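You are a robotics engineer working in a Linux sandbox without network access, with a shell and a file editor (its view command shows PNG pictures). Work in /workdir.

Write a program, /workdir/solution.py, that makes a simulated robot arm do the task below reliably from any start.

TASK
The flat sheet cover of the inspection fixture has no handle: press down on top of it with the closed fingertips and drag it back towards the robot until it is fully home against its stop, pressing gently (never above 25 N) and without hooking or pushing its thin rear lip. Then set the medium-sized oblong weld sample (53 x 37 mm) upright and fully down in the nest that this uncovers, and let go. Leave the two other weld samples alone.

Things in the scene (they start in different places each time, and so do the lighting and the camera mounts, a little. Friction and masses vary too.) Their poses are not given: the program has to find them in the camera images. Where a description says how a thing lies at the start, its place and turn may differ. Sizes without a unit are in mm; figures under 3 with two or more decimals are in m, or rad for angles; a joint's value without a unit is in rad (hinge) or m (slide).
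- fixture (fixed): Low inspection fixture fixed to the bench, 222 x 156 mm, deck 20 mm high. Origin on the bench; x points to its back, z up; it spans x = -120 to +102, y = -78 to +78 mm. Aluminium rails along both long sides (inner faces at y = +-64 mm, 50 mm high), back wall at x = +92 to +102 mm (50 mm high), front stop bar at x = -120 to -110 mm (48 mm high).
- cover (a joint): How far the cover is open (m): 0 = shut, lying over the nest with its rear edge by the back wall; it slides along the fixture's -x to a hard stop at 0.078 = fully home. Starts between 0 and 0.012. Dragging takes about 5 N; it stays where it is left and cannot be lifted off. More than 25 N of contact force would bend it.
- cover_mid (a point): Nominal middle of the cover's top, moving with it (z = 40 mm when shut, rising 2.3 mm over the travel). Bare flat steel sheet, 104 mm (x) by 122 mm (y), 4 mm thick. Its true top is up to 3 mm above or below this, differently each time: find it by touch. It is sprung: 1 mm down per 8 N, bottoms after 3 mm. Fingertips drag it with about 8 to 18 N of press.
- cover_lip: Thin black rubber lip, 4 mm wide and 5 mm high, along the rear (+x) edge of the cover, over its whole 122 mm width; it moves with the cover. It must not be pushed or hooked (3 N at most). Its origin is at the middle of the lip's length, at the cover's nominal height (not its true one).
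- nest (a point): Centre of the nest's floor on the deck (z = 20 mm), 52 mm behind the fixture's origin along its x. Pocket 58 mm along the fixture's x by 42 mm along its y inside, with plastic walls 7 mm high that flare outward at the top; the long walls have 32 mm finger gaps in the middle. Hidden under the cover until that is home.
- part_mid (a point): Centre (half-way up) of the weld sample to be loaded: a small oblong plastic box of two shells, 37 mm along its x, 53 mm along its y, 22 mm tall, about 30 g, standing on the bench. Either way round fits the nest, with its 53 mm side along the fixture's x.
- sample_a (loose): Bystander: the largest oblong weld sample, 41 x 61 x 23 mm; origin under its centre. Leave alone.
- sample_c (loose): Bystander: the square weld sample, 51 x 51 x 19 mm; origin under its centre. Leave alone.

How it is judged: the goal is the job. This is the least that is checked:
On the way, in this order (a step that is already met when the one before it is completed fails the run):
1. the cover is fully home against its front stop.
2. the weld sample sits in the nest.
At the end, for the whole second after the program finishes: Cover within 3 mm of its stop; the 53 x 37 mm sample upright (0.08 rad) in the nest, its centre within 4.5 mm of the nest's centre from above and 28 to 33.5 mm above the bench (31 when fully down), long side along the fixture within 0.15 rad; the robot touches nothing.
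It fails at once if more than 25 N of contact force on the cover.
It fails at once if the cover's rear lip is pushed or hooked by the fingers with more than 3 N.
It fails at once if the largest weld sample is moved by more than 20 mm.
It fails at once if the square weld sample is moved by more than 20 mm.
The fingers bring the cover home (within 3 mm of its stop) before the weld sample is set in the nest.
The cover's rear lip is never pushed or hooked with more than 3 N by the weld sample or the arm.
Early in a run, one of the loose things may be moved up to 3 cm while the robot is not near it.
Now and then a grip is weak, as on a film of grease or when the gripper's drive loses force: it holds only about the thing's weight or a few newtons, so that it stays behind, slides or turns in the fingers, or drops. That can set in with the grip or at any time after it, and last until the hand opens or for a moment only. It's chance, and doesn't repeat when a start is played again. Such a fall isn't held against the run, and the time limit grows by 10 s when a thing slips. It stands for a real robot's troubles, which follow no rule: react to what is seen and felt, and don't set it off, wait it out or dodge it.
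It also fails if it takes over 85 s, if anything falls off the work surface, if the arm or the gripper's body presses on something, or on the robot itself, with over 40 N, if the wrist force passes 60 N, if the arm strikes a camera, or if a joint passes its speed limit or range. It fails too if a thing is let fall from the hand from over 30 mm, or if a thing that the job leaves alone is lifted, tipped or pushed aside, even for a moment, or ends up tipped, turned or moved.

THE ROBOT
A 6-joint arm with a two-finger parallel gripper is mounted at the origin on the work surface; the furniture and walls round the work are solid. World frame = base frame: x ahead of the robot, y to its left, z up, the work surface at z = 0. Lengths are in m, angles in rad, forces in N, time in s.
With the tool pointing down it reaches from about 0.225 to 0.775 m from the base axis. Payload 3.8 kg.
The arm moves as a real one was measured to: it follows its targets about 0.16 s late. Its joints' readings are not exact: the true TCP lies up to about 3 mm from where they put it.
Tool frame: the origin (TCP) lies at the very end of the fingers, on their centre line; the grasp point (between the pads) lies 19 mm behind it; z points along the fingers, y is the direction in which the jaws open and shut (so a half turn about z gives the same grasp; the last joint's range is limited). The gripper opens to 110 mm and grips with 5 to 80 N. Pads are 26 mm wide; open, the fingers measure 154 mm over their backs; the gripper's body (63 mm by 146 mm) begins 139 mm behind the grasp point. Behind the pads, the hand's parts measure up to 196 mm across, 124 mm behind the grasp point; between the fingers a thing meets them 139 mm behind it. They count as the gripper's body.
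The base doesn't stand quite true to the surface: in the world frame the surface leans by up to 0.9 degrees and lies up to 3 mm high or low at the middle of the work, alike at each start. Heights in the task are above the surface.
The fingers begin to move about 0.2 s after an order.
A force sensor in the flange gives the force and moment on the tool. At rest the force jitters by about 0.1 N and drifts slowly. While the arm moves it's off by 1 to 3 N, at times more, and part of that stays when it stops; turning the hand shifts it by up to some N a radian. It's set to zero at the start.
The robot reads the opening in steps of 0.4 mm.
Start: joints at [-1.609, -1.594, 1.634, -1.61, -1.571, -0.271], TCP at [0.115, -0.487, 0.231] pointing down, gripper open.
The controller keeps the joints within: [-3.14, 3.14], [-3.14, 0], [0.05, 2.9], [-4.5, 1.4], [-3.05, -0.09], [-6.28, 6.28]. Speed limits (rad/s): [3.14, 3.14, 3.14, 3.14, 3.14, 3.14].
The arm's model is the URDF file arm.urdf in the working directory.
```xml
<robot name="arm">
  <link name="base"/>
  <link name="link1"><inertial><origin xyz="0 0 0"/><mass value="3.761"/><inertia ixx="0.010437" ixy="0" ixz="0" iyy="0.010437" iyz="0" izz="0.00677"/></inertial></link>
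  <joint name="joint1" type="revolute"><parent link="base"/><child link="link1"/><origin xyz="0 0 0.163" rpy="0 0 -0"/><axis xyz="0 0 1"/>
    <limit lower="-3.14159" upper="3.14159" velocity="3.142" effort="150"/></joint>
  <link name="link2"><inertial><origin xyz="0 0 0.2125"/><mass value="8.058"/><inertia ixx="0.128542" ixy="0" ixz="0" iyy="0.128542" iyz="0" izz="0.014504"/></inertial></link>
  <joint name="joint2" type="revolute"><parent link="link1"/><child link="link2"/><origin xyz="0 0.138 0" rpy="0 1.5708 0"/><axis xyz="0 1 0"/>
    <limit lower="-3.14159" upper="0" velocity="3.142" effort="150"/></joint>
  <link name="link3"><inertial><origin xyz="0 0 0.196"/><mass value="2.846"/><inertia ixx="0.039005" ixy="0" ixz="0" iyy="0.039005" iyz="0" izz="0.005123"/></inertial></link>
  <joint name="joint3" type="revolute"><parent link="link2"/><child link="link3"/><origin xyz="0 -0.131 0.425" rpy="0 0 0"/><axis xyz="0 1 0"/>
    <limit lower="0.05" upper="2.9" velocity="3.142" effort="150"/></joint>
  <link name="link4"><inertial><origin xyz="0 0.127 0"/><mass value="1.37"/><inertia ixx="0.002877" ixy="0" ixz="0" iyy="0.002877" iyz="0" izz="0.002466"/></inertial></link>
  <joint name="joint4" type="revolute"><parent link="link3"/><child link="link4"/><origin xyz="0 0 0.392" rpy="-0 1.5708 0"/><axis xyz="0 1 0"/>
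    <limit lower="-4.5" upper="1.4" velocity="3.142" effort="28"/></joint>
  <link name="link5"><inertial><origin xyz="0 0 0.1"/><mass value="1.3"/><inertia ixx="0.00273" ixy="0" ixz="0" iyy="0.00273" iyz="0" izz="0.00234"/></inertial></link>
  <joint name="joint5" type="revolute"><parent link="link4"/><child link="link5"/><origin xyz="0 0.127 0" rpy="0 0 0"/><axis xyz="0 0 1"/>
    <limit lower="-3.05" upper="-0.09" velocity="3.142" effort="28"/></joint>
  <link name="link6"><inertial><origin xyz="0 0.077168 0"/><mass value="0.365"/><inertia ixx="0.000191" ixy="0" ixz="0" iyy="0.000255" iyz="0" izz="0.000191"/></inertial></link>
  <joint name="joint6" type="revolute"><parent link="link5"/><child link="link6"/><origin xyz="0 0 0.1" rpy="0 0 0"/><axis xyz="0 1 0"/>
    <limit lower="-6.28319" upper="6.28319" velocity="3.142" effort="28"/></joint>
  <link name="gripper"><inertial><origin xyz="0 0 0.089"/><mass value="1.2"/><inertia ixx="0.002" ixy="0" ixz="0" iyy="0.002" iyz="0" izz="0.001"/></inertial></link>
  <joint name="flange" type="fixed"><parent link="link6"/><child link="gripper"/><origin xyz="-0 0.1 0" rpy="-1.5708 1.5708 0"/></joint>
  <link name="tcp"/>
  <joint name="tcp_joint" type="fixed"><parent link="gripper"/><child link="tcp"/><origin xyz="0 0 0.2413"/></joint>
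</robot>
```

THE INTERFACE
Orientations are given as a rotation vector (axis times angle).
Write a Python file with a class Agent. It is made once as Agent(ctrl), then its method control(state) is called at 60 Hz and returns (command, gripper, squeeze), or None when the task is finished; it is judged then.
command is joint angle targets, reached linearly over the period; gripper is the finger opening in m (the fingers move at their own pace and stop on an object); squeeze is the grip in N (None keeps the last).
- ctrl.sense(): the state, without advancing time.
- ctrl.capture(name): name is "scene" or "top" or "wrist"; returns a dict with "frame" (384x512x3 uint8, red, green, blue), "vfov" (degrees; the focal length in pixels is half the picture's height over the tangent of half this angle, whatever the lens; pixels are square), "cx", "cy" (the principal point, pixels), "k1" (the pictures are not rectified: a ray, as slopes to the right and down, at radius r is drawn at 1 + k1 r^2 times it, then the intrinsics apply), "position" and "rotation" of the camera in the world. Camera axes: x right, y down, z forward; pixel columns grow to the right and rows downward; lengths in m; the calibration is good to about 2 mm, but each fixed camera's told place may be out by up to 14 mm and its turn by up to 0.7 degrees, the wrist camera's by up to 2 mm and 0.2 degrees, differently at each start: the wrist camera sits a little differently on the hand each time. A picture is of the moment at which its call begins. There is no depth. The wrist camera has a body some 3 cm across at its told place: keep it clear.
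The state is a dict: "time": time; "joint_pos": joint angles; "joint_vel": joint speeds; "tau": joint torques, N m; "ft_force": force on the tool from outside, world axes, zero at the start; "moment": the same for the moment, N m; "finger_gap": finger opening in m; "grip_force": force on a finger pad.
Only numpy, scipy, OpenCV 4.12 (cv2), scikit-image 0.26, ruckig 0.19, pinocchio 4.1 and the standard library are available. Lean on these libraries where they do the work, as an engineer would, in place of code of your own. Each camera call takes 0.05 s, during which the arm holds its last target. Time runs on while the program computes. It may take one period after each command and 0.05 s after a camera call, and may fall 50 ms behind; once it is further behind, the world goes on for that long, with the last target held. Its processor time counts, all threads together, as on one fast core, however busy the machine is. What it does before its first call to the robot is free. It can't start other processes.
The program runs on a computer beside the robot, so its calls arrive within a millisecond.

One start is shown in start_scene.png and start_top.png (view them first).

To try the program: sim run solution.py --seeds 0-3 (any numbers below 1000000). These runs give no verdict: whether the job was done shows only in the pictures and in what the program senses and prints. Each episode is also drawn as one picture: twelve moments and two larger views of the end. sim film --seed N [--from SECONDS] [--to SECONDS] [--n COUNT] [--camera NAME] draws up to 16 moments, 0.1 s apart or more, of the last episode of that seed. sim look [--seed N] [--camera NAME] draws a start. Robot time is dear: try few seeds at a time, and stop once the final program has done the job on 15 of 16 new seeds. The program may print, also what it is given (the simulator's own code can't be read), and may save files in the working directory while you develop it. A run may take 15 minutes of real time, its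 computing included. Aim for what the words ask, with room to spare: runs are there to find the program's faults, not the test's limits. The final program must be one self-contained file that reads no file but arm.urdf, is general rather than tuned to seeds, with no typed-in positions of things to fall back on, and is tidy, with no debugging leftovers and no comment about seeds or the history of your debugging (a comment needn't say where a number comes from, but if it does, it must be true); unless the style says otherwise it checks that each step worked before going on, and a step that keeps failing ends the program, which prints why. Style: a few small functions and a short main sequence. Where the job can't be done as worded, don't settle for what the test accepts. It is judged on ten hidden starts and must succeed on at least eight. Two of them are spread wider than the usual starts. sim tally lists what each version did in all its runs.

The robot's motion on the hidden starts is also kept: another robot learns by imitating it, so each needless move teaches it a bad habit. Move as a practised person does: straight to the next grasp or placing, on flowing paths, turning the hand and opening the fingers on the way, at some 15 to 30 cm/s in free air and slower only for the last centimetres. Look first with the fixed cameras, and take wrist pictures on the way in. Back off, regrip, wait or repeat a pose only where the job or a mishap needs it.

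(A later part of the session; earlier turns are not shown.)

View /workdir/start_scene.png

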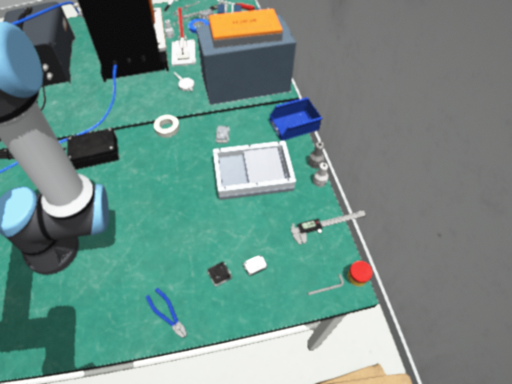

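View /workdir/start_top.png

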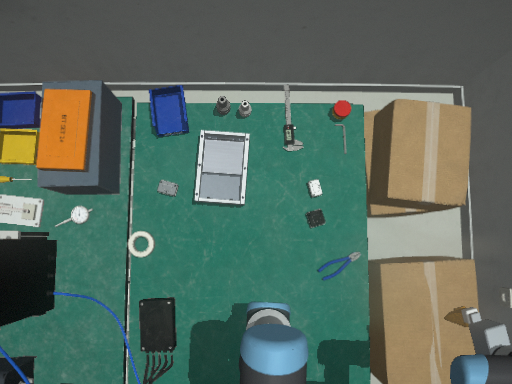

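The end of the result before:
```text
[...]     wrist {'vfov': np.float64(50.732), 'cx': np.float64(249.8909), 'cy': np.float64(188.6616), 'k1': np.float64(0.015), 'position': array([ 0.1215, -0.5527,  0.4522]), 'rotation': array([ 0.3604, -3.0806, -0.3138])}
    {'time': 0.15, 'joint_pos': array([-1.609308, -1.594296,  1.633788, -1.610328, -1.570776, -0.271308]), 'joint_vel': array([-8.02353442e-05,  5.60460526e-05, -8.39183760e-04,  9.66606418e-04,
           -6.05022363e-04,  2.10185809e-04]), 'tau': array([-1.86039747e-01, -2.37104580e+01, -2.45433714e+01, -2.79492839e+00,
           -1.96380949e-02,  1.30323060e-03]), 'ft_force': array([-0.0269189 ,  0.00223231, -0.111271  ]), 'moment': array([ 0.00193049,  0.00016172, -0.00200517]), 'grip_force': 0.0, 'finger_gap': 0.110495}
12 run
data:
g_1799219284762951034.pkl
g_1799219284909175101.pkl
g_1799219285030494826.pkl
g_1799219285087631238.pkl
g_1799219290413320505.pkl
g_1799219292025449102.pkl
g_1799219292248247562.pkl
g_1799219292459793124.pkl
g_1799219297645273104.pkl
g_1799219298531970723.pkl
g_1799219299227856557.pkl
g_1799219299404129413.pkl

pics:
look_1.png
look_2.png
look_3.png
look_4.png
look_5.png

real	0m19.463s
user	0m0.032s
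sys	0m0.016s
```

```bash
cd /workdir; cat > dev/ortho.py <<'E'
import pickle,glob,cv2,numpy as np
from scipy.spatial.transform import Rotation as Ro
def proj(c,P):
    p=(P-c["position"])@Ro.from_rotvec(c["rotation"]).as_matrix()
    u=p[...,:2]/p[...,2:]; u=u*(1+c["k1"]*(u**2).sum(-1,keepdims=True))
    return u*192/np.tan(np.radians(c["vfov"])/2)+[c["cx"],c["cy"]]
def ortho(c,z,x0=.15,x1=.8,y0=-.35,y1=.45,r=.001):
    X,Y=np.meshgrid(np.arange(x1,x0,-r),np.arange(y1,y0,-r),indexing="ij")
    uv=proj(c,np.stack([X,Y,X*0+z],-1)).astype(np.float32)
    return cv2.remap(c["frame"],uv[...,0],uv[...,1],cv2.INTER_CUBIC)
if __name__=="__main__":
    D=[pickle.load(open(f,"rb")) for f in sorted(glob.glob("data/g_*.pkl"))]
    T=[ortho(d["top"],.02,r=.0016) for d in D]
    cv2.imwrite("pics/o.png",np.vstack([np.hstack(T[i:i+4]) for i in (0,4,8)])[...,::-1])
    cv2.imwrite("pics/o2.png",np.vstack([np.hstack([ortho(d["top"],.02),ortho(d["scene"],.02)]) for d in D[:2]])[...,::-1])
E
python3 dev/ortho.py
```

View /workdir/pics/o.png

View /workdir/pics/o2.png

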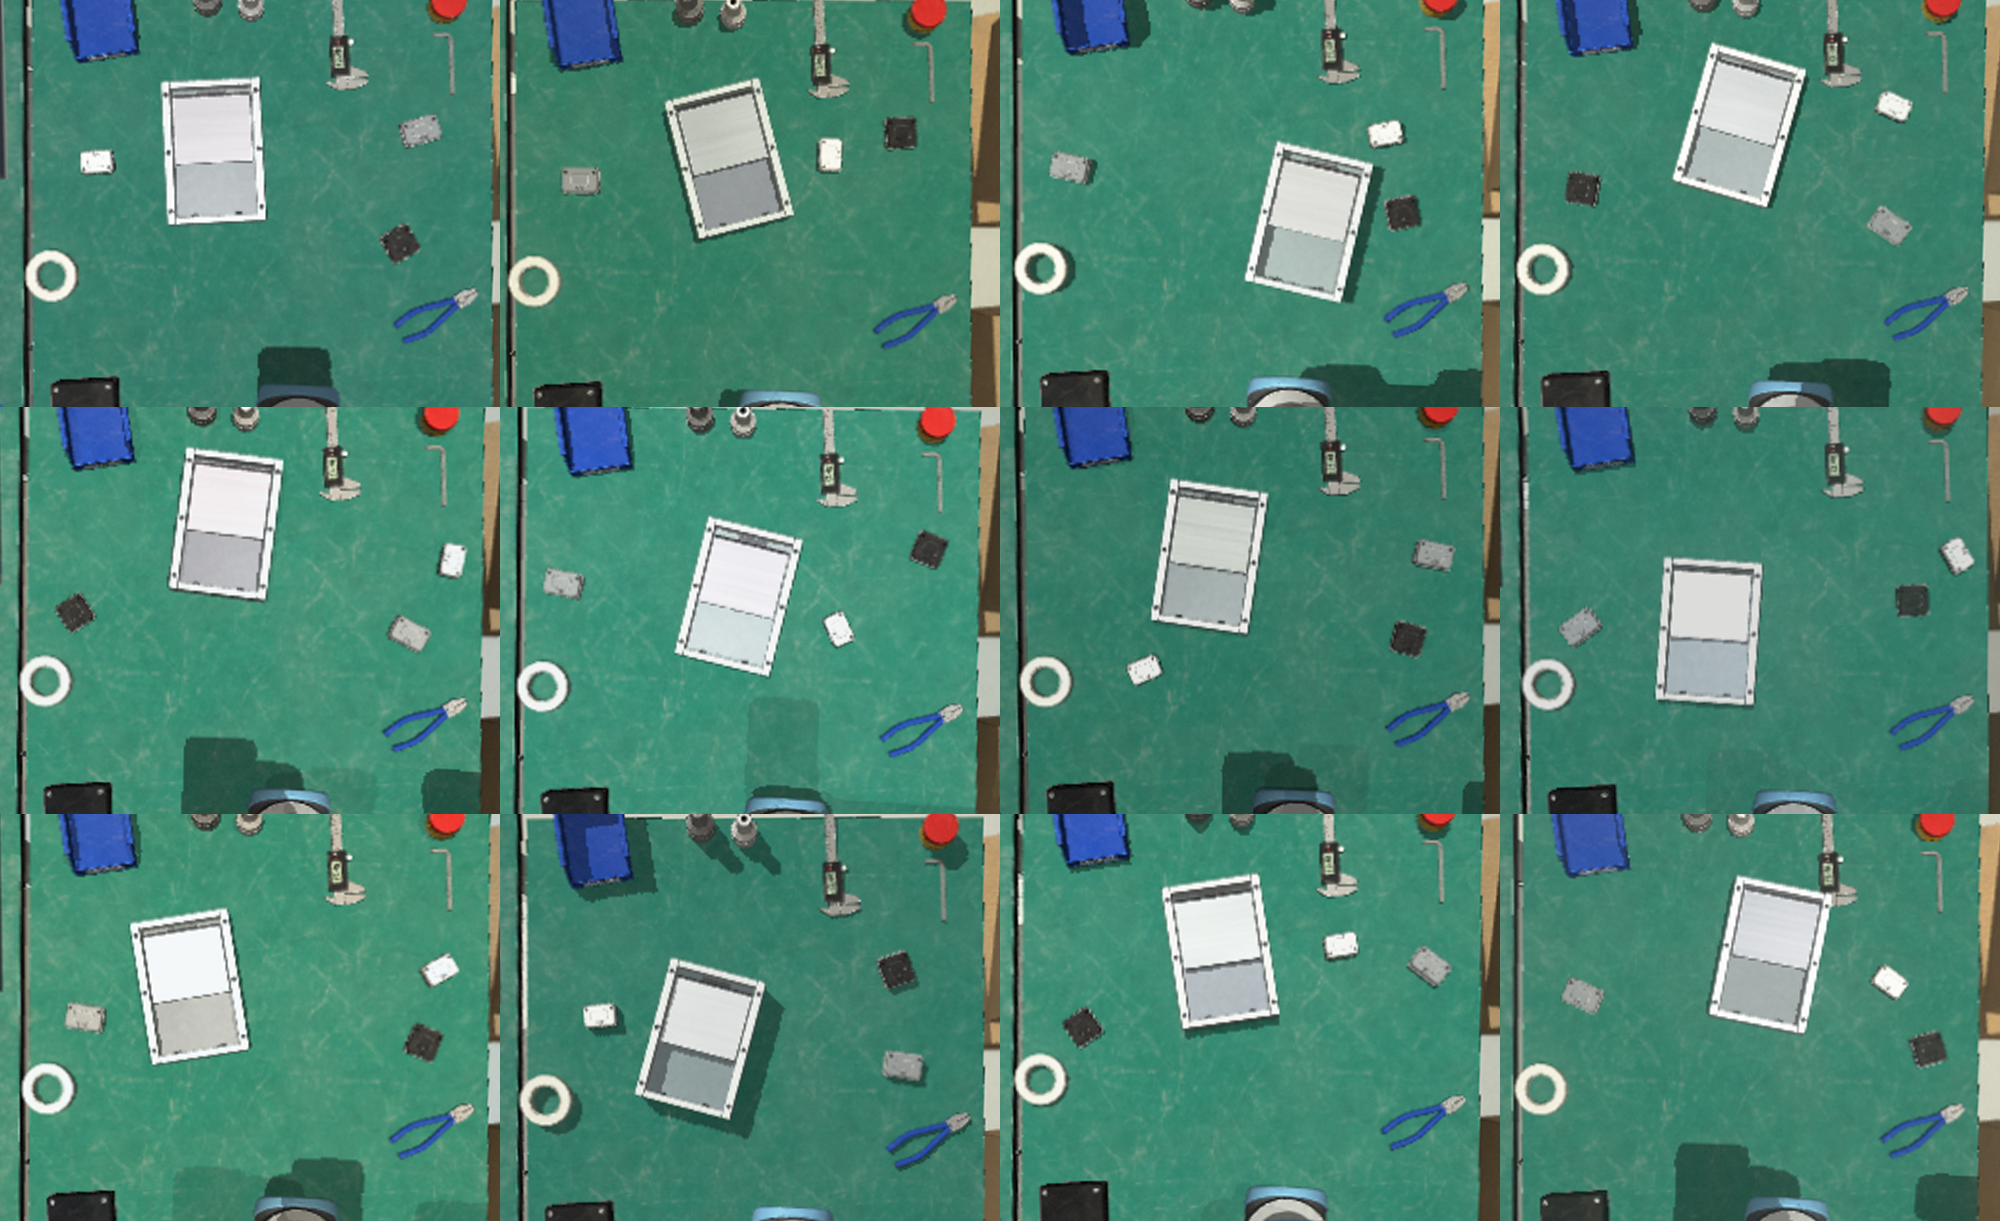

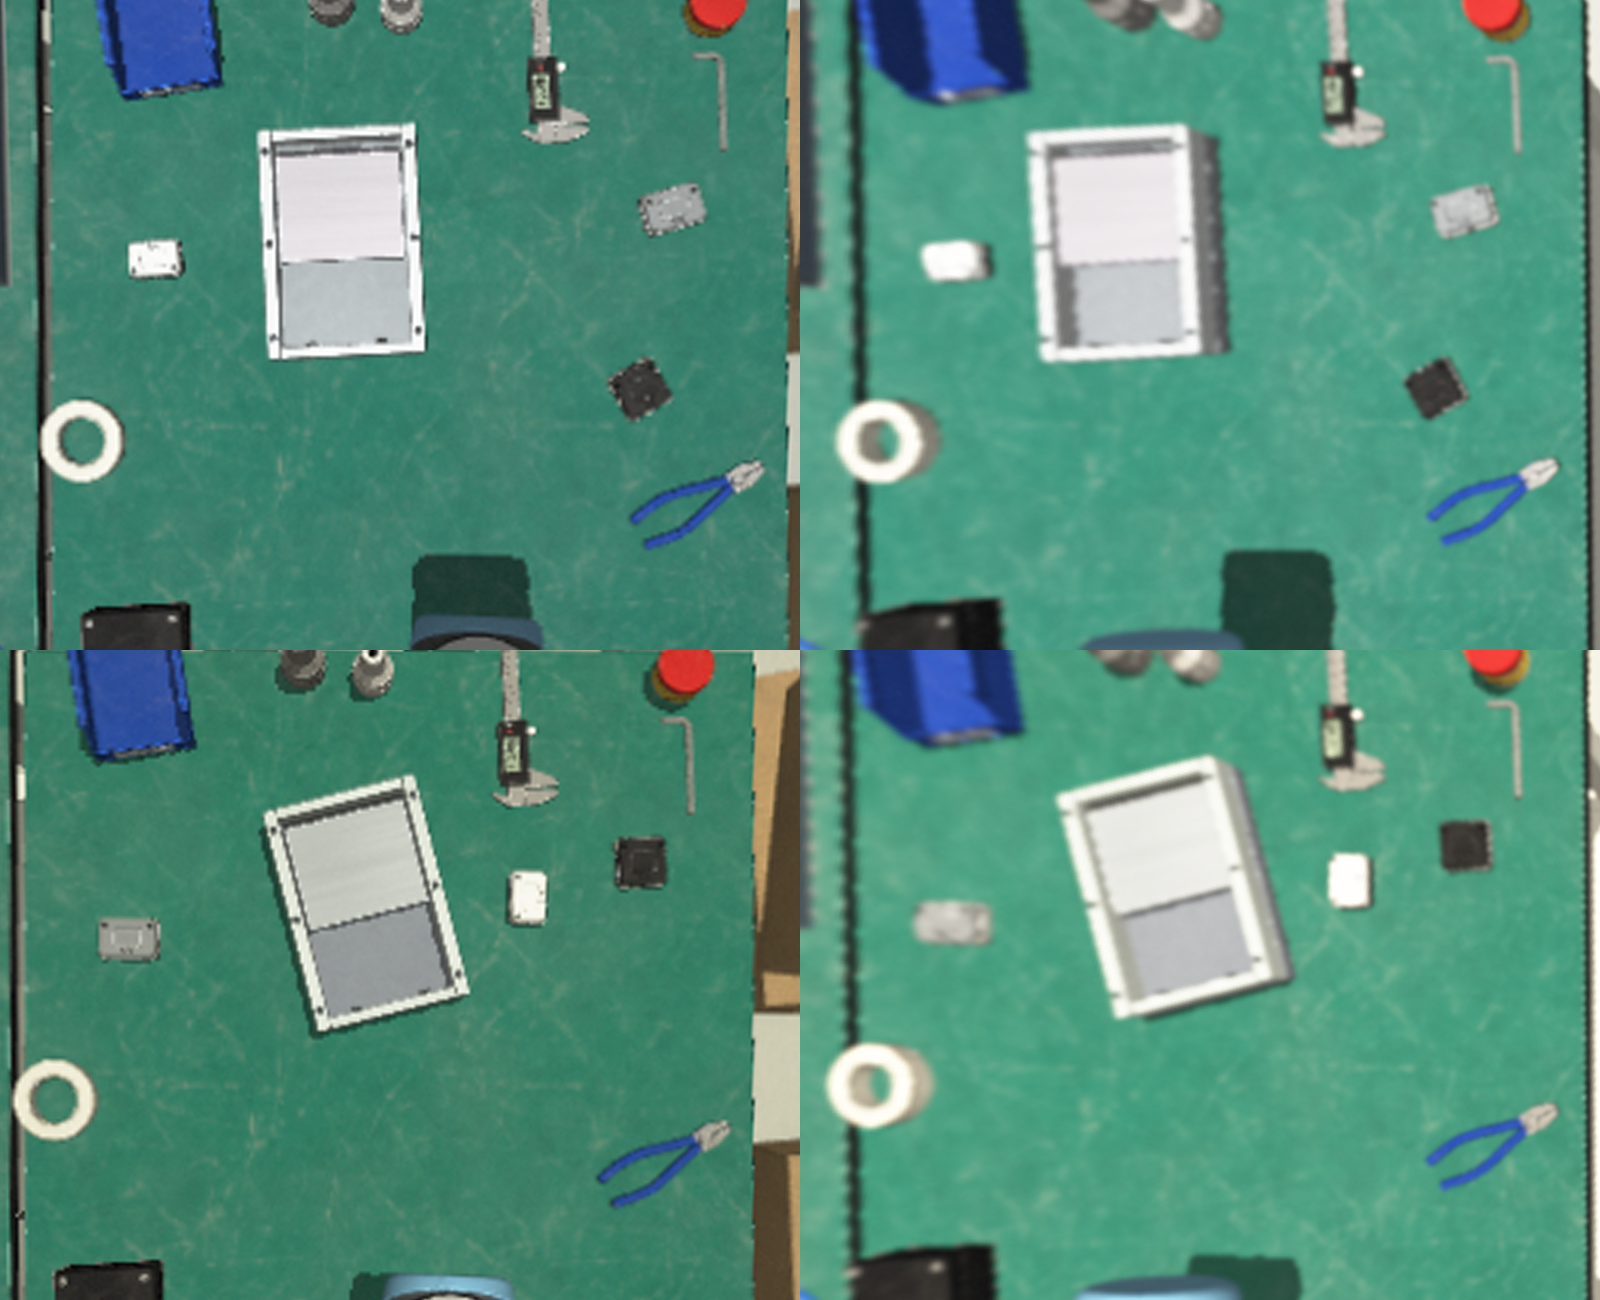

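```bash
cd /workdir; cat > dev/explore.py <<'E'
import pickle, numpy as np, cv2, pinocchio as pin
from scipy.spatial.transform import Rotation as Ro
M=pin.buildModelFromUrdf("arm.urdf"); D=M.createData(); F=M.getFrameId("tcp")
def fk(q):
    pin.framesForwardKinematics(M,D,q); return D.oMf[F].copy()
def Rt(y): c,s=np.cos(y),np.sin(y); return np.array([[c,s,0],[s,-c,0],[0,0,-1.]])
def ik(p,q):
    for _ in range(3):
        T=fk(q); e=np.r_[p[:3]-T.translation,pin.log3(Rt(p[3])@T.rotation.T)]
        q=q+np.linalg.solve(pin.computeFrameJacobian(M,D,q,F,pin.LOCAL_WORLD_ALIGNED),e)
    return q
def proj(c,P):
    p=(P-c["position"])@Ro.from_rotvec(c["rotation"]).as_matrix()
    u=p[...,:2]/p[...,2:]; u=u*(1+c["k1"]*(u**2).sum(-1,keepdims=True))
    return u*192/np.tan(np.radians(c["vfov"])/2)+[c["cx"],c["cy"]]
def blobs(c,z):
    X,Y=np.meshgrid(np.arange(.2,.75,.002),np.arange(-.33,.38,.002))
    uv=proj(c,np.stack([X,Y,X*0+z],-1)).astype(np.float32)
    im=cv2.remap(c["frame"],uv[...,0],uv[...,1],cv2.INTER_LINEAR)
    m=(im.min(2)>150).astype(np.uint8)
    out=[]
    for k in cv2.findContours(m,cv2.RETR_EXTERNAL,cv2.CHAIN_APPROX_NONE)[0]:
        (x,y),(w,h),a=cv2.minAreaRect(k)
        if w<h: w,h,a=h,w,a+90
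        out.append((.2+x*.002,-.33+y*.002,w*2+2,h*2+2,np.radians((a+90)%180-90)))
    return out
class Agent:
    def __init__(s,ctrl):
        s.c=ctrl; s.st=ctrl.sense(); s.q=s.st["joint_pos"].copy(); T=fk(s.q)
        s.p=np.r_[T.translation,np.arctan2(T.rotation[1,0],T.rotation[0,0])]; print(s.p)
        s.g=0.; s.log=[]; s.pics=[]; s.run=s.main()
    def pic(s,n="wrist"):
        st=s.c.sense(); c=s.c.capture(n); c["st"]=st; c["name"]=n; s.pics.append(c); return c
    def go(s,p,T,shots=()):
        p0=s.p.copy(); n=int(T*60)
        for i in range(1,n+1):
            u=i/n; s.p=p0+(np.array(p)-p0)*(10*u**3-15*u**4+6*u**5); yield
            if i in [int(k*n) for k in shots]: s.pic()
    def wait(s,T):
        for i in range(int(T*60)): yield
    def main(s):
        top=s.pic("top")
        f=min(blobs(top,.05),key=lambda b:abs(b[2]-222)+abs(b[3]-156)); pt=min(blobs(top,.022),key=lambda b:abs(b[2]-53)+abs(b[3]-37)); print(f,pt)
        ex=np.array([np.cos(f[4]),np.sin(f[4])]); o=np.array(f[:2])+.009*ex
        y0=f[4]+np.round((s.p[3]+1.6-f[4])/np.pi)*np.pi; print(y0)
        at=lambda x,z:np.r_[o+x*ex,z,y0]
        yield from s.go(at(.02,.17),3.5,(.6,.7,.8,.9)); yield from s.wait(.4); s.pic()
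        yield from s.go(at(.02,.10),1,(.5,)); yield from s.wait(.4); s.pic()
        yield from s.go(at(.02,.055),1); yield from s.wait(.4); s.pic()
        f0=s.st["ft_force"].copy()
        while s.st["ft_force"][2]-f0[2]<2 and s.p[2]>.025: s.p[2]-=.005/60; yield
        yield from s.wait(.5)
        for i in range(300):
            df=s.st["ft_force"]-f0
            v=0 if i<40 else min(.025,(i-40)*.001)
            if np.linalg.norm(df)>19 or (s.p[:2]-o)@ex<.02-.082: break
            s.p[:2]-=ex*v/60; s.p[2]+=v/60*2.3/78+(df[2]-12)/8000*2/60; yield
        yield from s.wait(.4); s.pic()
        yield from s.go(s.p+[0,0,.05,0],1); yield from s.wait(.4); s.pic(); s.pic("top"); s.g=.06
        yield from s.go(at(.052,.10),1); yield from s.wait(.4); s.pic()
        yp=pt[4]+np.round((y0-pt[4])/np.pi)*np.pi
        yield from s.go([pt[0],pt[1],.10,yp],2,(.6,.8)); yield from s.wait(.4); s.pic()
        yield from s.go([pt[0],pt[1],.045,yp],1); yield from s.wait(.4); s.pic()
    def control(s,st):
        s.st=st
        try: next(s.run)
        except StopIteration:
            pickle.dump((s.log,s.pics),open("/workdir/data/ex.pkl","wb")); return None
        s.q=ik(s.p,s.q); s.log.append((st,s.p.copy(),fk(st["joint_pos"]).translation.copy()))
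        return s.q,s.g,30
E
sim run dev/explore.py --seeds 1
cat > dev/v.py <<'E'
import pickle,cv2,numpy as np
log,pics=pickle.load(open("data/ex.pkl","rb"))
F=[p["frame"] for p in pics[1:]]
while len(F)%4: F.append(F[0]*0)
cv2.imwrite("pics/o.png",np.vstack([np.hstack(F[i:i+4]) for i in range(0,len(F),4)])[...,::-1])
E
python3 dev/v.py; python3 -c "import matplotlib; print(matplotlib.__version__)"
```

View /workdir/pics/o.png

```text
seed 1: ran (23.82 s)
  peaks (forces smoothed over 0.04 s; joint_speed as a share of its limit): {'wrist_N': 8.36, 'joint_speed': 0.33}
  printed:
    [ 0.1153632  -0.48651352  0.23109477  1.80357698]
    (0.543377685546875, 0.08388729858398436, 223.24749755859375, 154.665283203125, np.float64(0.25044310298931993)) (0.554, -0.07800000000000001, 50.0, 34.0, np.float64(0.0))
    3.392035756579113
seed 1 drawn, picture: /workdir/pics/film_13_1.png
1 run
Traceback (most recent call last):
  File "<string>", line 1, in <module>
    import matplotlib; print(matplotlib.__version__)
    ^^^^^^^^^^^^^^^^^
ModuleNotFoundError: No module named 'matplotlib'
```

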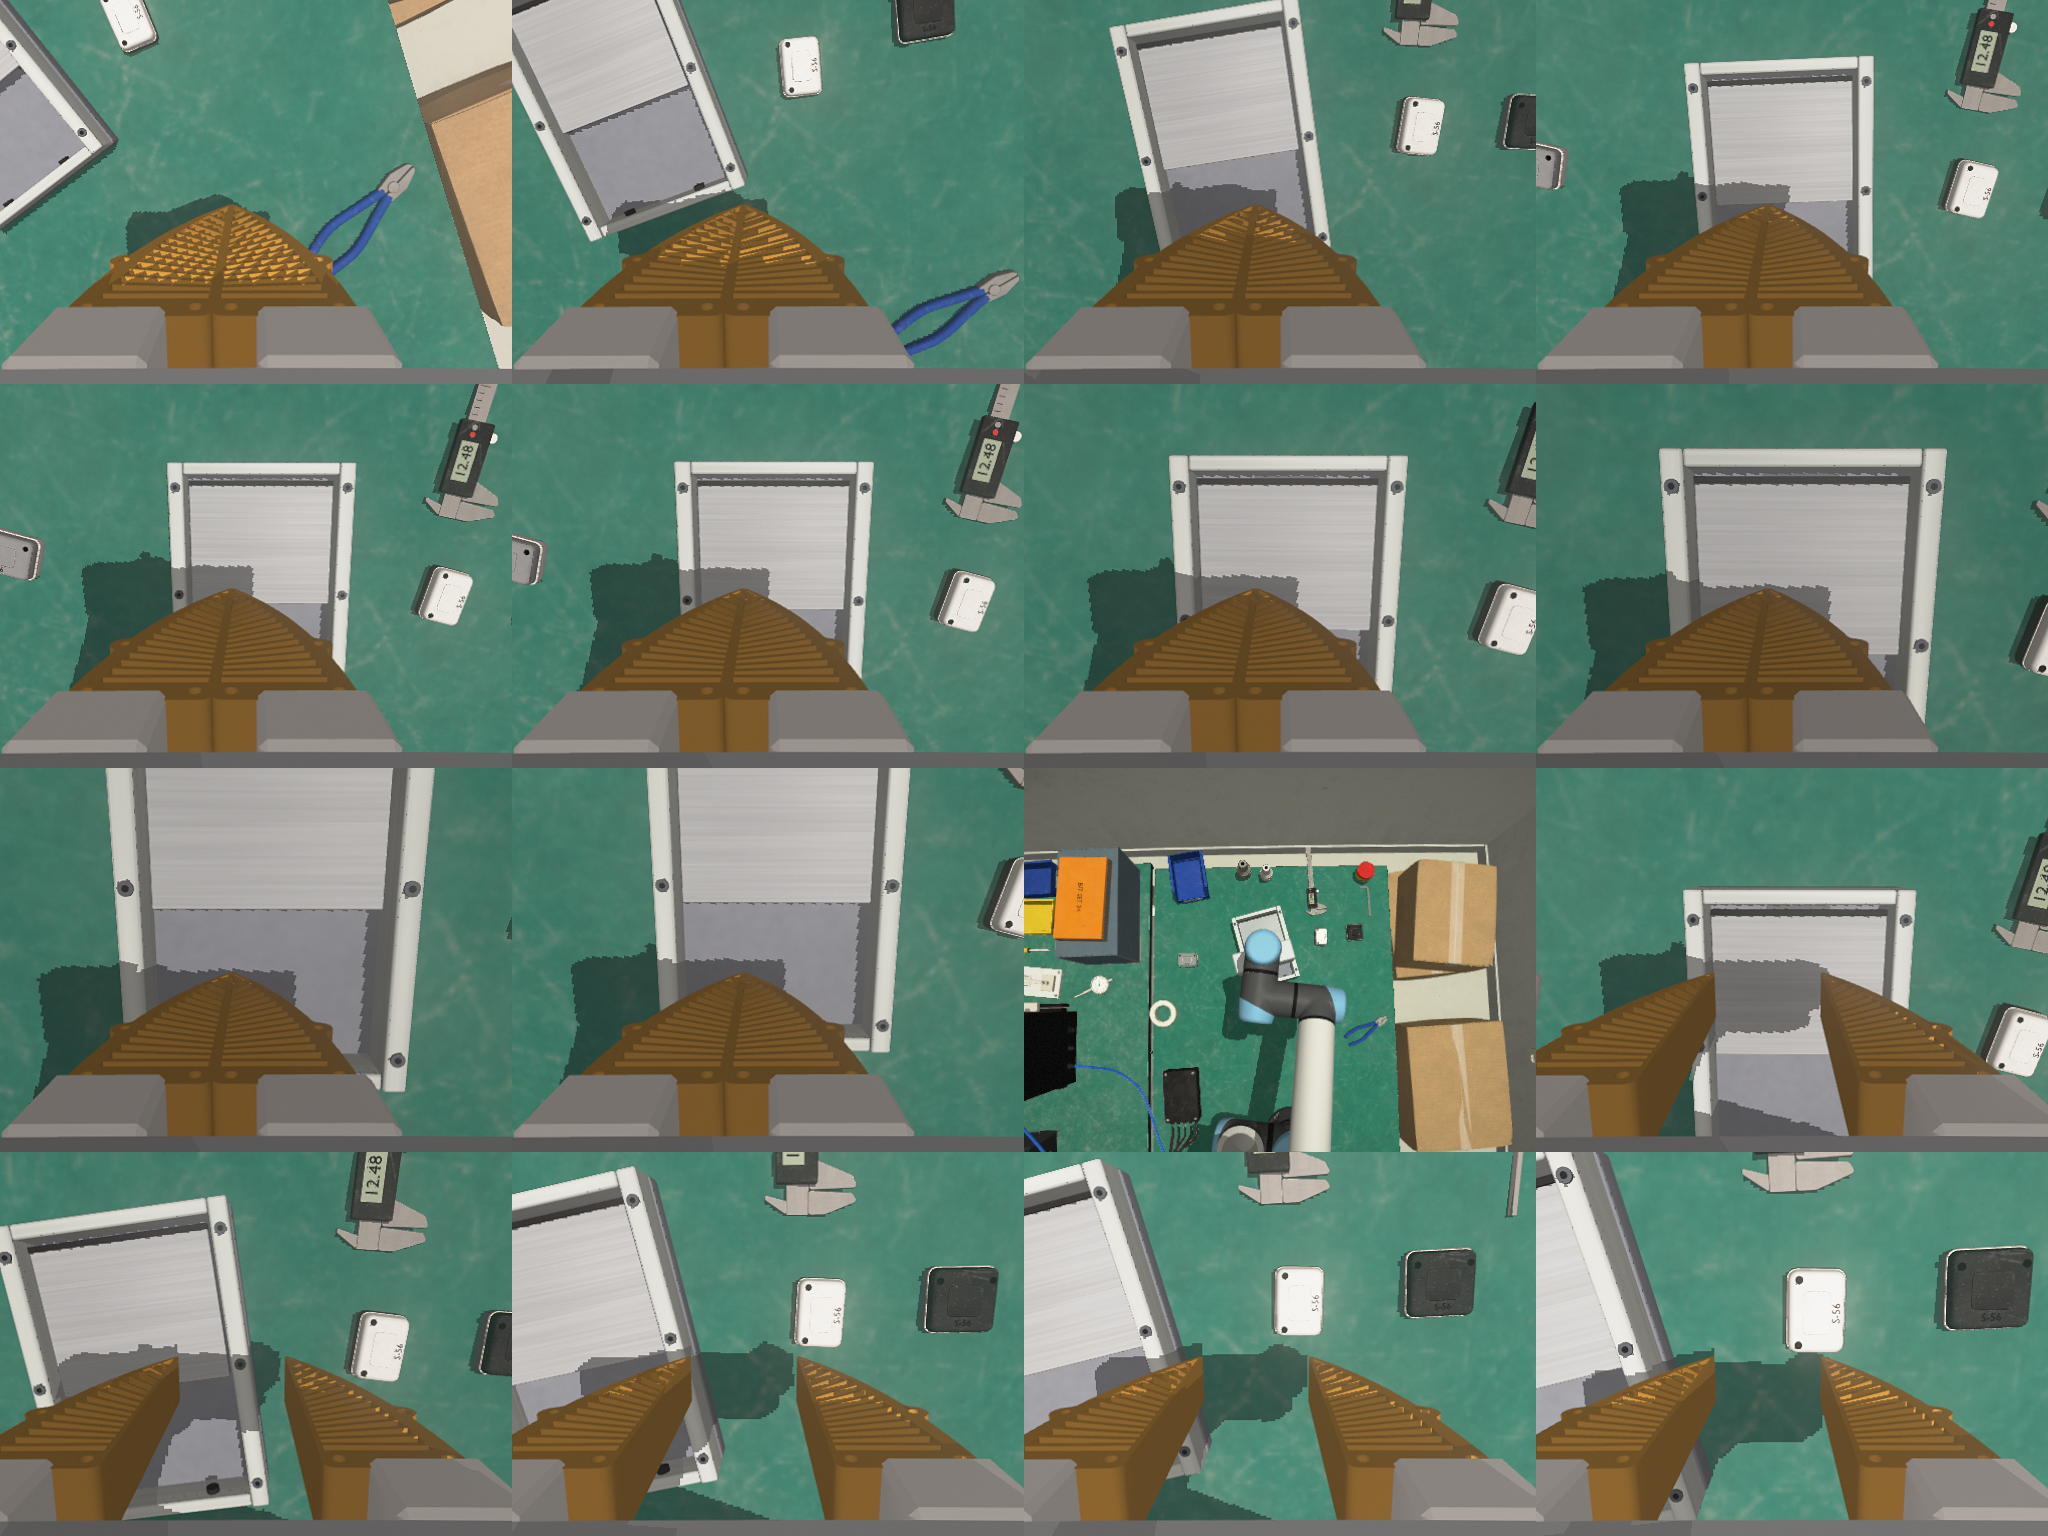

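```bash
cd /workdir; cat > dev/v2.py <<'E'
import pickle,cv2,numpy as np,sys
sys.path.insert(0,"dev")
from explore import *
np.set_printoptions(precision=4,suppress=True,linewidth=200)
log,pics=pickle.load(open("data/ex.pkl","rb"))
for st,p,t in log[::12]: print(round(st["time"],2),p[:3],(t-p[:3])*1000,st["ft_force"].round(1),st["finger_gap"],round(st["grip_force"],1))
for c in pics:
    if c["name"]=="wrist":
        T=fk(c["st"]["joint_pos"]); print(c["st"]["time"],T.rotation.T@(c["position"]-T.translation),Ro.from_matrix(T.rotation.T@Ro.from_rotvec(c["rotation"]).as_matrix()).as_rotvec())
c=pics[-1];T=fk(c["st"]["joint_pos"]);print(proj(c,T.translation+np.array([[0,0,0],[.013,0,0],[-.013,0,0],[0,.03,0],[0,-.03,0]])@T.rotation.T))
E
python3 dev/v2.py
```

View /workdir/pics/film_13_1.png

```text
0.0 [ 0.1154 -0.4865  0.2311] [-0.0005 -0.0006  0.0001] [0. 0. 0.] 0.110495 0.0
0.25 [ 0.1163 -0.4853  0.231 ] [-0.891  -1.1276  0.119 ] [-0.1 -0.1 -0.3] 0.110495 0.0
0.45 [ 0.1217 -0.4784  0.2302] [-4.5522 -5.7441  0.5785] [-0.4  0.2  0.4] 0.04466 0.0
0.65 [ 0.1342 -0.4627  0.2286] [-10.3609 -13.1531   1.3427] [-0.   0.2 -0.4] 0.001155 0.0
0.85 [ 0.1549 -0.4364  0.2258] [-17.2568 -21.999    2.3097] [-0.4 -0.6  0.1] 0.000385 0.0
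1.05 [ 0.1841 -0.3995  0.2219] [-24.2149 -31.1273   3.3464] [-0.4 -0.2  0.6] 0.000385 0.0
1.25 [ 0.2209 -0.3528  0.217 ] [-30.4393 -39.4816   4.2722] [0.7 0.6 0.5] 0.000385 0.0
1.45 [ 0.2639 -0.2984  0.2112] [-35.3304 -46.2876   4.9856] [ 2.4  2.2 -0.5] 0.000385 0.0
1.65 [ 0.311  -0.2388  0.2049] [-38.5649 -51.0063   5.4376] [ 0.9  3.4 -0.5] 0.000385 0.0
1.85 [ 0.3597 -0.1771  0.1984] [-39.9555 -53.2696   5.6244] [2.6 3.6 2.1] 0.000385 0.0
2.05 [ 0.4076 -0.1165  0.192 ] [-39.4876 -52.6922   5.5925] [2.2 4.2 0.1] 0.000385 0.0
2.3 [ 0.4522 -0.06    0.186 ] [-31.1066 -40.9386   4.3683] [2.3 5.  0.2] 0.000385 0.0
2.5 [ 0.4912 -0.0105  0.1807] [-32.1864 -42.5021   4.7192] [ 2.4  6.4 -0.1] 0.000385 0.0
2.75 [0.5231 0.0298 0.1765] [-24.0603 -31.3224   3.4844] [1.7 5.9 1. ] 0.000385 0.0
2.95 [0.5467 0.0597 0.1733] [-19.8379 -25.8964   2.9154] [0.5 6.7 0.3] 0.000385 0.0
3.2 [0.5618 0.0788 0.1713] [-12.0584 -15.4966   1.674 ] [ 2.1  7.4 -0.4] 0.000385 0.0
3.45 [0.5693 0.0884 0.1703] [-4.6158 -5.8992  0.6069] [1.3 8.2 0.4] 0.000385 0.0
3.65 [0.5714 0.091  0.17  ] [-1.8555 -2.338   0.2138] [ 1.   7.7 -0.5] 0.000385 0.0
3.85 [0.5715 0.0911 0.17  ] [-0.2222 -0.2783  0.0265] [ 1.   8.3 -0.7] 0.000385 0.0
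4.05 [0.5715 0.0911 0.17  ] [-0.0148 -0.0205  0.0009] [ 0.6  8.1 -0.4] 0.000385 0.0
4.3 [0.5715 0.0911 0.1691] [0.0013 0.0027 0.9255] [ 0.5  8.1 -0.3] 0.000385 0.0
4.5 [0.5715 0.0911 0.157 ] [ 0.1074 -0.023  10.2121] [1.3 7.6 1. ] 0.000385 0.0
4.7 [0.5715 0.0911 0.1328] [ 0.18   -0.0285 19.8961] [1.4 7.2 0.2] 0.000385 0.0
4.95 [0.5715 0.0911 0.1099] [ 0.1586 -0.0174 17.9945] [ 1.   7.1 -0. ] 0.000385 0.0
5.15 [0.5715 0.0911 0.1004] [-0.0445 -0.0115  8.2455] [1.3 7.8 0.3] 0.000385 0.0
5.35 [0.5715 0.0911 0.1   ] [-0.0779 -0.0116  1.0036] [1.1 7.6 0.1] 0.000385 0.0
5.55 [0.5715 0.0911 0.1   ] [-0.0179  0.0056  0.0689] [1.1 7.7 0.6] 0.000385 0.0
5.8 [0.5715 0.0911 0.0994] [-0.0184  0.0042  0.5794] [0.9 7.7 0.6] 0.000385 0.0
6.0 [0.5715 0.0911 0.0916] [0.0812 0.0034 6.5549] [0.  7.3 0.9] 0.000385 0.0
6.2 [0.5715 0.0911 0.0761] [ 0.11    0.0094 12.7953] [0.4 8.4 0.8] 0.000385 0.0
6.4 [0.5715 0.0911 0.0614] [ 0.0621 -0.021  12.2313] [0.8 8.4 0.7] 0.000385 0.0
6.6 [0.5715 0.0911 0.0552] [-0.0774 -0.0076  5.3377] [ 1.4  7.9 -0.4] 0.000385 0.0
6.8 [0.5715 0.0911 0.055 ] [-0.0635  0.0197  0.6278] [ 1.2  7.9 -0.2] 0.000385 0.0
7.0 [0.5715 0.0911 0.055 ] [-0.0208 -0.0051  0.052 ] [1.5 8.1 0.4] 0.000385 0.0
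7.25 [0.5715 0.0911 0.0544] [-0.0026  0.0044  0.5342] [1.3 7.9 0.4] 0.000385 0.0
7.45 [0.5715 0.0911 0.0534] [-0.005   0.0073  0.8311] [1.2 7.8 0.4] 0.000385 0.0
7.65 [0.5715 0.0911 0.0524] [ 0.0051 -0.0179  0.8627] [1.2 7.6 0.4] 0.000385 0.0
7.85 [0.5715 0.0911 0.0514] [-0.0002  0.0042  0.852 ] [1.2 8.  0.6] 0.000385 0.0
8.05 [0.5715 0.0911 0.0504] [0.0063 0.0091 0.8542] [1.3 7.8 0.6] 0.000385 0.0
8.25 [0.5715 0.0911 0.0494] [ 0.0042 -0.007   0.8392] [1.1 7.9 0.6] 0.000385 0.0
8.45 [0.5715 0.0911 0.0484] [-0.0082  0.017   0.851 ] [1.2 7.8 0.3] 0.000385 0.0
8.65 [0.5715 0.0911 0.0474] [0.0165 0.0015 0.859 ] [0.9 7.8 0.4] 0.000385 0.0
8.85 [0.5715 0.0911 0.0464] [0.0076 0.009  0.8445] [1.  7.9 0.6] 0.000385 0.0
9.05 [0.5715 0.0911 0.0454] [ 0.0102 -0.0021  0.8511] [1.2 7.8 0.2] 0.000385 0.0
9.25 [0.5715 0.0911 0.0444] [-0.003   0.0289  0.845 ] [1.3 7.8 0.5] 0.000385 0.0
9.45 [0.5715 0.0911 0.0434] [-0.0031  0.0016  0.8544] [1.  7.7 0.5] 0.000385 0.0
9.65 [0.5715 0.0911 0.0424] [-0.0026  0.003   0.8451] [1.3 7.8 0.6] 0.000385 0.0
9.85 [0.5715 0.0911 0.0414] [-0.0061 -0.0023  0.8382] [0.7 7.8 0.7] 0.000385 0.0
10.05 [0.5715 0.0911 0.0404] [-0.0057  0.0141  0.8598] [1.1 7.8 0.5] 0.000385 0.0
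10.25 [0.5715 0.0911 0.0394] [-0.0004 -0.0025  0.8375] [1.3 7.5 0.2] 0.000385 0.0
10.45 [0.5715 0.0911 0.0385] [ 0.036  -0.019   0.8143] [1.  7.9 2.3] 0.000385 0.8
10.65 [0.5715 0.0911 0.0385] [0.1243 0.0272 0.3251] [0.2 7.9 4.3] 0.000385 1.9
10.85 [0.5715 0.0911 0.0385] [ 0.123  -0.0039  0.2765] [0.1 7.9 4.4] 0.000385 2.0
11.05 [0.5715 0.0911 0.0383] [ 0.1086 -0.0096  0.4824] [0.1 8.  4.5] 0.000385 2.1
11.25 [0.5715 0.0911 0.0379] [0.1512 0.017  0.6233] [-0.3  7.7  5.6] 0.000385 2.6
11.45 [0.5715 0.0911 0.0376] [ 0.1775 -0.0189  0.6585] [-0.6  7.6  6.8] 0.000385 3.3
11.65 [0.5714 0.0911 0.0374] [ 0.2297 -0.0055  0.6766] [-1.   7.6  7.8] 0.000385 3.8
11.85 [0.5698 0.0906 0.0372] [1.7673 0.3146 0.7425] [0.3 7.5 8.4] 0.000385 4.0
12.05 [0.5658 0.0896 0.0371] [4.333  0.9367 1.0167] [5.3 8.4 7.2] 0.000385 3.4
12.25 [0.561  0.0884 0.037 ] [5.0899 1.0846 0.9939] [5.1 9.1 7.1] 0.000385 3.4
12.45 [0.5561 0.0872 0.0369] [5.191  1.1205 1.0241] [5.  8.8 7.5] 0.000385 3.4
12.65 [0.5513 0.0859 0.0368] [5.2109 1.1236 1.0086] [4.9 9.3 7.7] 0.000385 3.5
12.85 [0.5464 0.0847 0.0367] [5.1985 1.1049 1.001 ] [5.4 9.2 7.1] 0.000385 3.4
13.05 [0.5416 0.0834 0.0366] [5.2003 1.1122 0.9828] [4.8 8.8 7.3] 0.000385 3.4
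13.25 [0.5368 0.0822 0.0365] [5.1759 1.0854 0.9797] [5.4 9.4 7. ] 0.000385 3.3
13.45 [0.5319 0.081  0.0363] [5.0986 1.0922 0.9211] [4.7 8.5 6.7] 0.000385 3.1
13.65 [0.5271 0.0797 0.0362] [4.9853 1.0623 0.8547] [4.5 8.6 5.1] 0.000385 2.7
13.85 [0.5222 0.0785 0.0358] [4.1131 1.0261 0.3944] [ 1.5  8.5 -0.8] 0.000385 0.0
14.05 [0.5174 0.0772 0.0354] [4.1218 1.0444 0.383 ] [1.6 7.7 0.4] 0.000385 0.0
14.25 [0.5125 0.076  0.0349] [4.1106 1.0537 0.3839] [1.5 7.7 0.6] 0.000385 0.0
14.45 [0.5077 0.0748 0.0344] [4.1361 1.0326 0.4332] [ 0.7  8.2 -0.3] 0.000385 0.0
14.65 [0.5028 0.0735 0.034 ] [4.133  1.0422 0.4088] [1.5 7.8 0.2] 0.000385 0.0
14.85 [0.498  0.0723 0.0335] [4.1336 1.0497 0.4099] [1.4 8.3 0.3] 0.000385 0.0
15.05 [0.4932 0.071  0.033 ] [4.1244 1.0391 0.4164] [ 1.1  8.  -0.1] 0.000385 0.0
15.25 [0.492  0.0707 0.0329] [1.0444 0.2511 0.1176] [ 1.3  7.9 -0.7] 0.000385 0.0
15.45 [0.492  0.0707 0.0329] [0.1109 0.01   0.0276] [ 1.6  7.6 -0.2] 0.000385 0.0
15.7 [0.492  0.0707 0.0343] [-0.0246  0.0104 -1.3005] [ 1.4  7.5 -0.5] 0.000385 0.0
15.9 [0.492  0.0707 0.0447] [-0.1063 -0.0161 -8.7206] [ 0.9  7.9 -1.4] 0.000385 0.0
16.1 [0.492  0.0707 0.0626] [ -0.0361   0.016  -14.7459] [ 0.8  7.2 -0.5] 0.000385 0.0
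16.3 [0.492  0.0707 0.0777] [  0.0956  -0.0012 -12.675 ] [ 1.1  8.4 -0.1] 0.000385 0.0
16.5 [0.492  0.0707 0.0829] [ 0.1565 -0.0034 -4.6084] [ 1.   7.8 -0.1] 0.000385 0.0
16.7 [0.492  0.0707 0.0829] [ 0.0821 -0.0209 -0.4772] [0.6 7.8 0.1] 0.000385 0.0
16.9 [0.492  0.0707 0.0829] [-0.0051  0.0062 -0.0384] [ 1.   7.8 -0.1] 0.000385 0.0
17.2 [0.4949 0.0715 0.0834] [-2.8516 -0.7073 -0.4341] [ 0.7  7.8 -0.3] 0.000385 0.0
17.4 [0.5179 0.0774 0.0869] [-19.1416  -4.8892  -2.9156] [-0.   7.  -0.4] 0.03927 0.0
17.6 [0.5575 0.0875 0.0931] [-32.4051  -8.417   -4.7656] [0.2 7.8 0.3] 0.059675 0.0
17.8 [0.591  0.0961 0.0982] [-27.8324  -7.3799  -4.0155] [0.9 7.7 0.3] 0.060059999999999995 0.0
18.0 [0.6023 0.099  0.1   ] [-10.2344  -2.7679  -1.5214] [1.8 7.9 0.4] 0.060059999999999995 0.0
18.2 [0.6025 0.099  0.1   ] [-1.1473 -0.3173 -0.2317] [1.5 7.3 0.4] 0.060059999999999995 0.0
18.4 [0.6025 0.099  0.1   ] [-0.1239 -0.0036 -0.0619] [1.1 7.2 0.1] 0.060059999999999995 0.0
18.65 [0.6023 0.0983 0.1   ] [ 0.1984  0.6402 -0.003 ] [0.8 7.3 0.2] 0.060059999999999995 0.0
18.85 [0.6005 0.0918 0.1   ] [ 1.4717  5.4942 -0.0295] [1.6 8.  0.3] 0.060059999999999995 0.0
19.05 [0.5961 0.0757 0.1   ] [ 3.6121 13.4169 -0.0824] [ 1.4  8.4 -0.6] 0.060059999999999995 0.0
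19.25 [0.5891 0.0503 0.1   ] [ 5.868  21.1612  0.0272] [2.2 8.1 0.3] 0.060059999999999995 0.0
19.45 [0.5805 0.0188 0.1   ] [ 7.3749 26.3427  0.0131] [1.6 7.2 0.4] 0.060059999999999995 0.0
19.65 [ 0.5715 -0.014   0.1   ] [ 7.7549 27.5506  0.0142] [0.8 7.3 0.6] 0.060059999999999995 0.0
19.9 [ 0.5636 -0.043   0.1   ] [ 6.0556 21.505   0.0427] [1.8 7.9 0. ] 0.060059999999999995 0.0
20.1 [ 0.5578 -0.064   0.1   ] [ 5.0309 17.6918  0.0629] [ 1.6  7.5 -0.6] 0.060059999999999995 0.0
20.35 [ 0.5548 -0.0752  0.1   ] [2.2855 8.0552 0.0239] [ 1.9  7.  -0.3] 0.060059999999999995 0.0
20.55 [ 0.554 -0.078  0.1  ] [ 0.7462  2.6338 -0.0104] [2.1 6.4 0.3] 0.060059999999999995 0.0
20.75 [ 0.554 -0.078  0.1  ] [0.0934 0.2931 0.0068] [1.7 6.2 0.4] 0.060059999999999995 0.0
20.95 [ 0.554 -0.078  0.1  ] [-0.0052 -0.0037  0.0083] [1.7 6.1 0.3] 0.060059999999999995 0.0
21.2 [ 0.554  -0.078   0.0985] [ 0.0112 -0.0067  1.417 ] [1.9 6.4 0.4] 0.060059999999999995 0.0
21.4 [ 0.554  -0.078   0.0871] [ 0.1196 -0.0432  9.6044] [1.6 6.4 0.9] 0.060059999999999995 0.0
21.6 [ 0.554  -0.078   0.0674] [ 0.1469 -0.0471 16.2084] [1.3 6.1 0.6] 0.060059999999999995 0.0
21.8 [ 0.554  -0.078   0.0507] [ 0.0748 -0.0208 13.8666] [2.  6.9 0.6] 0.060059999999999995 0.0
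22.0 [ 0.554  -0.078   0.0451] [-0.0813  0.0216  5.0507] [ 1.9  6.5 -0.5] 0.060059999999999995 0.0
22.2 [ 0.554 -0.078  0.045] [-0.0434  0.0222  0.5126] [1.8 6.4 0.3] 0.060059999999999995 0.0
22.4 [ 0.554 -0.078  0.045] [-0.0075 -0.0202  0.0425] [1.8 6.7 0.5] 0.060059999999999995 0.0
2.15 [-0.0659 -0.0093 -0.2211] [-0.1589  0.16   -1.5651]
2.55 [-0.0659 -0.0093 -0.2211] [-0.159  0.16  -1.565]
2.95 [-0.0659 -0.0093 -0.2211] [-0.159   0.1599 -1.565 ]
3.35 [-0.0659 -0.0093 -0.2211] [-0.1589  0.16   -1.5651]
4.15 [-0.0659 -0.0093 -0.2211] [-0.159  0.16  -1.565]
4.7 [-0.0659 -0.0093 -0.2211] [-0.1589  0.1599 -1.5651]
5.65 [-0.0659 -0.0093 -0.2211] [-0.159  0.16  -1.565]
7.1 [-0.0659 -0.0093 -0.2211] [-0.1589  0.16   -1.5651]
15.5167 [-0.0659 -0.0093 -0.2211] [-0.159   0.16   -1.5651]
16.9667 [-0.0659 -0.0093 -0.2211] [-0.159  0.16  -1.565]
18.4667 [-0.0658 -0.0093 -0.2211] [-0.159   0.16   -1.5651]
19.7167 [-0.0658 -0.0093 -0.2211] [-0.1589  0.16   -1.5651]
20.1667 [-0.0659 -0.0093 -0.2211] [-0.1589  0.16   -1.565 ]
21.0167 [-0.0659 -0.0093 -0.2212] [-0.1589  0.1599 -1.565 ]
22.4667 [-0.0659 -0.0093 -0.2211] [-0.1589  0.16   -1.565 ]
[[233.1942 223.728 ]
 [233.3749 245.5253]
 [233.0079 201.4369]
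 [180.2983 223.742 ]
 [286.0553 223.7318]]
```

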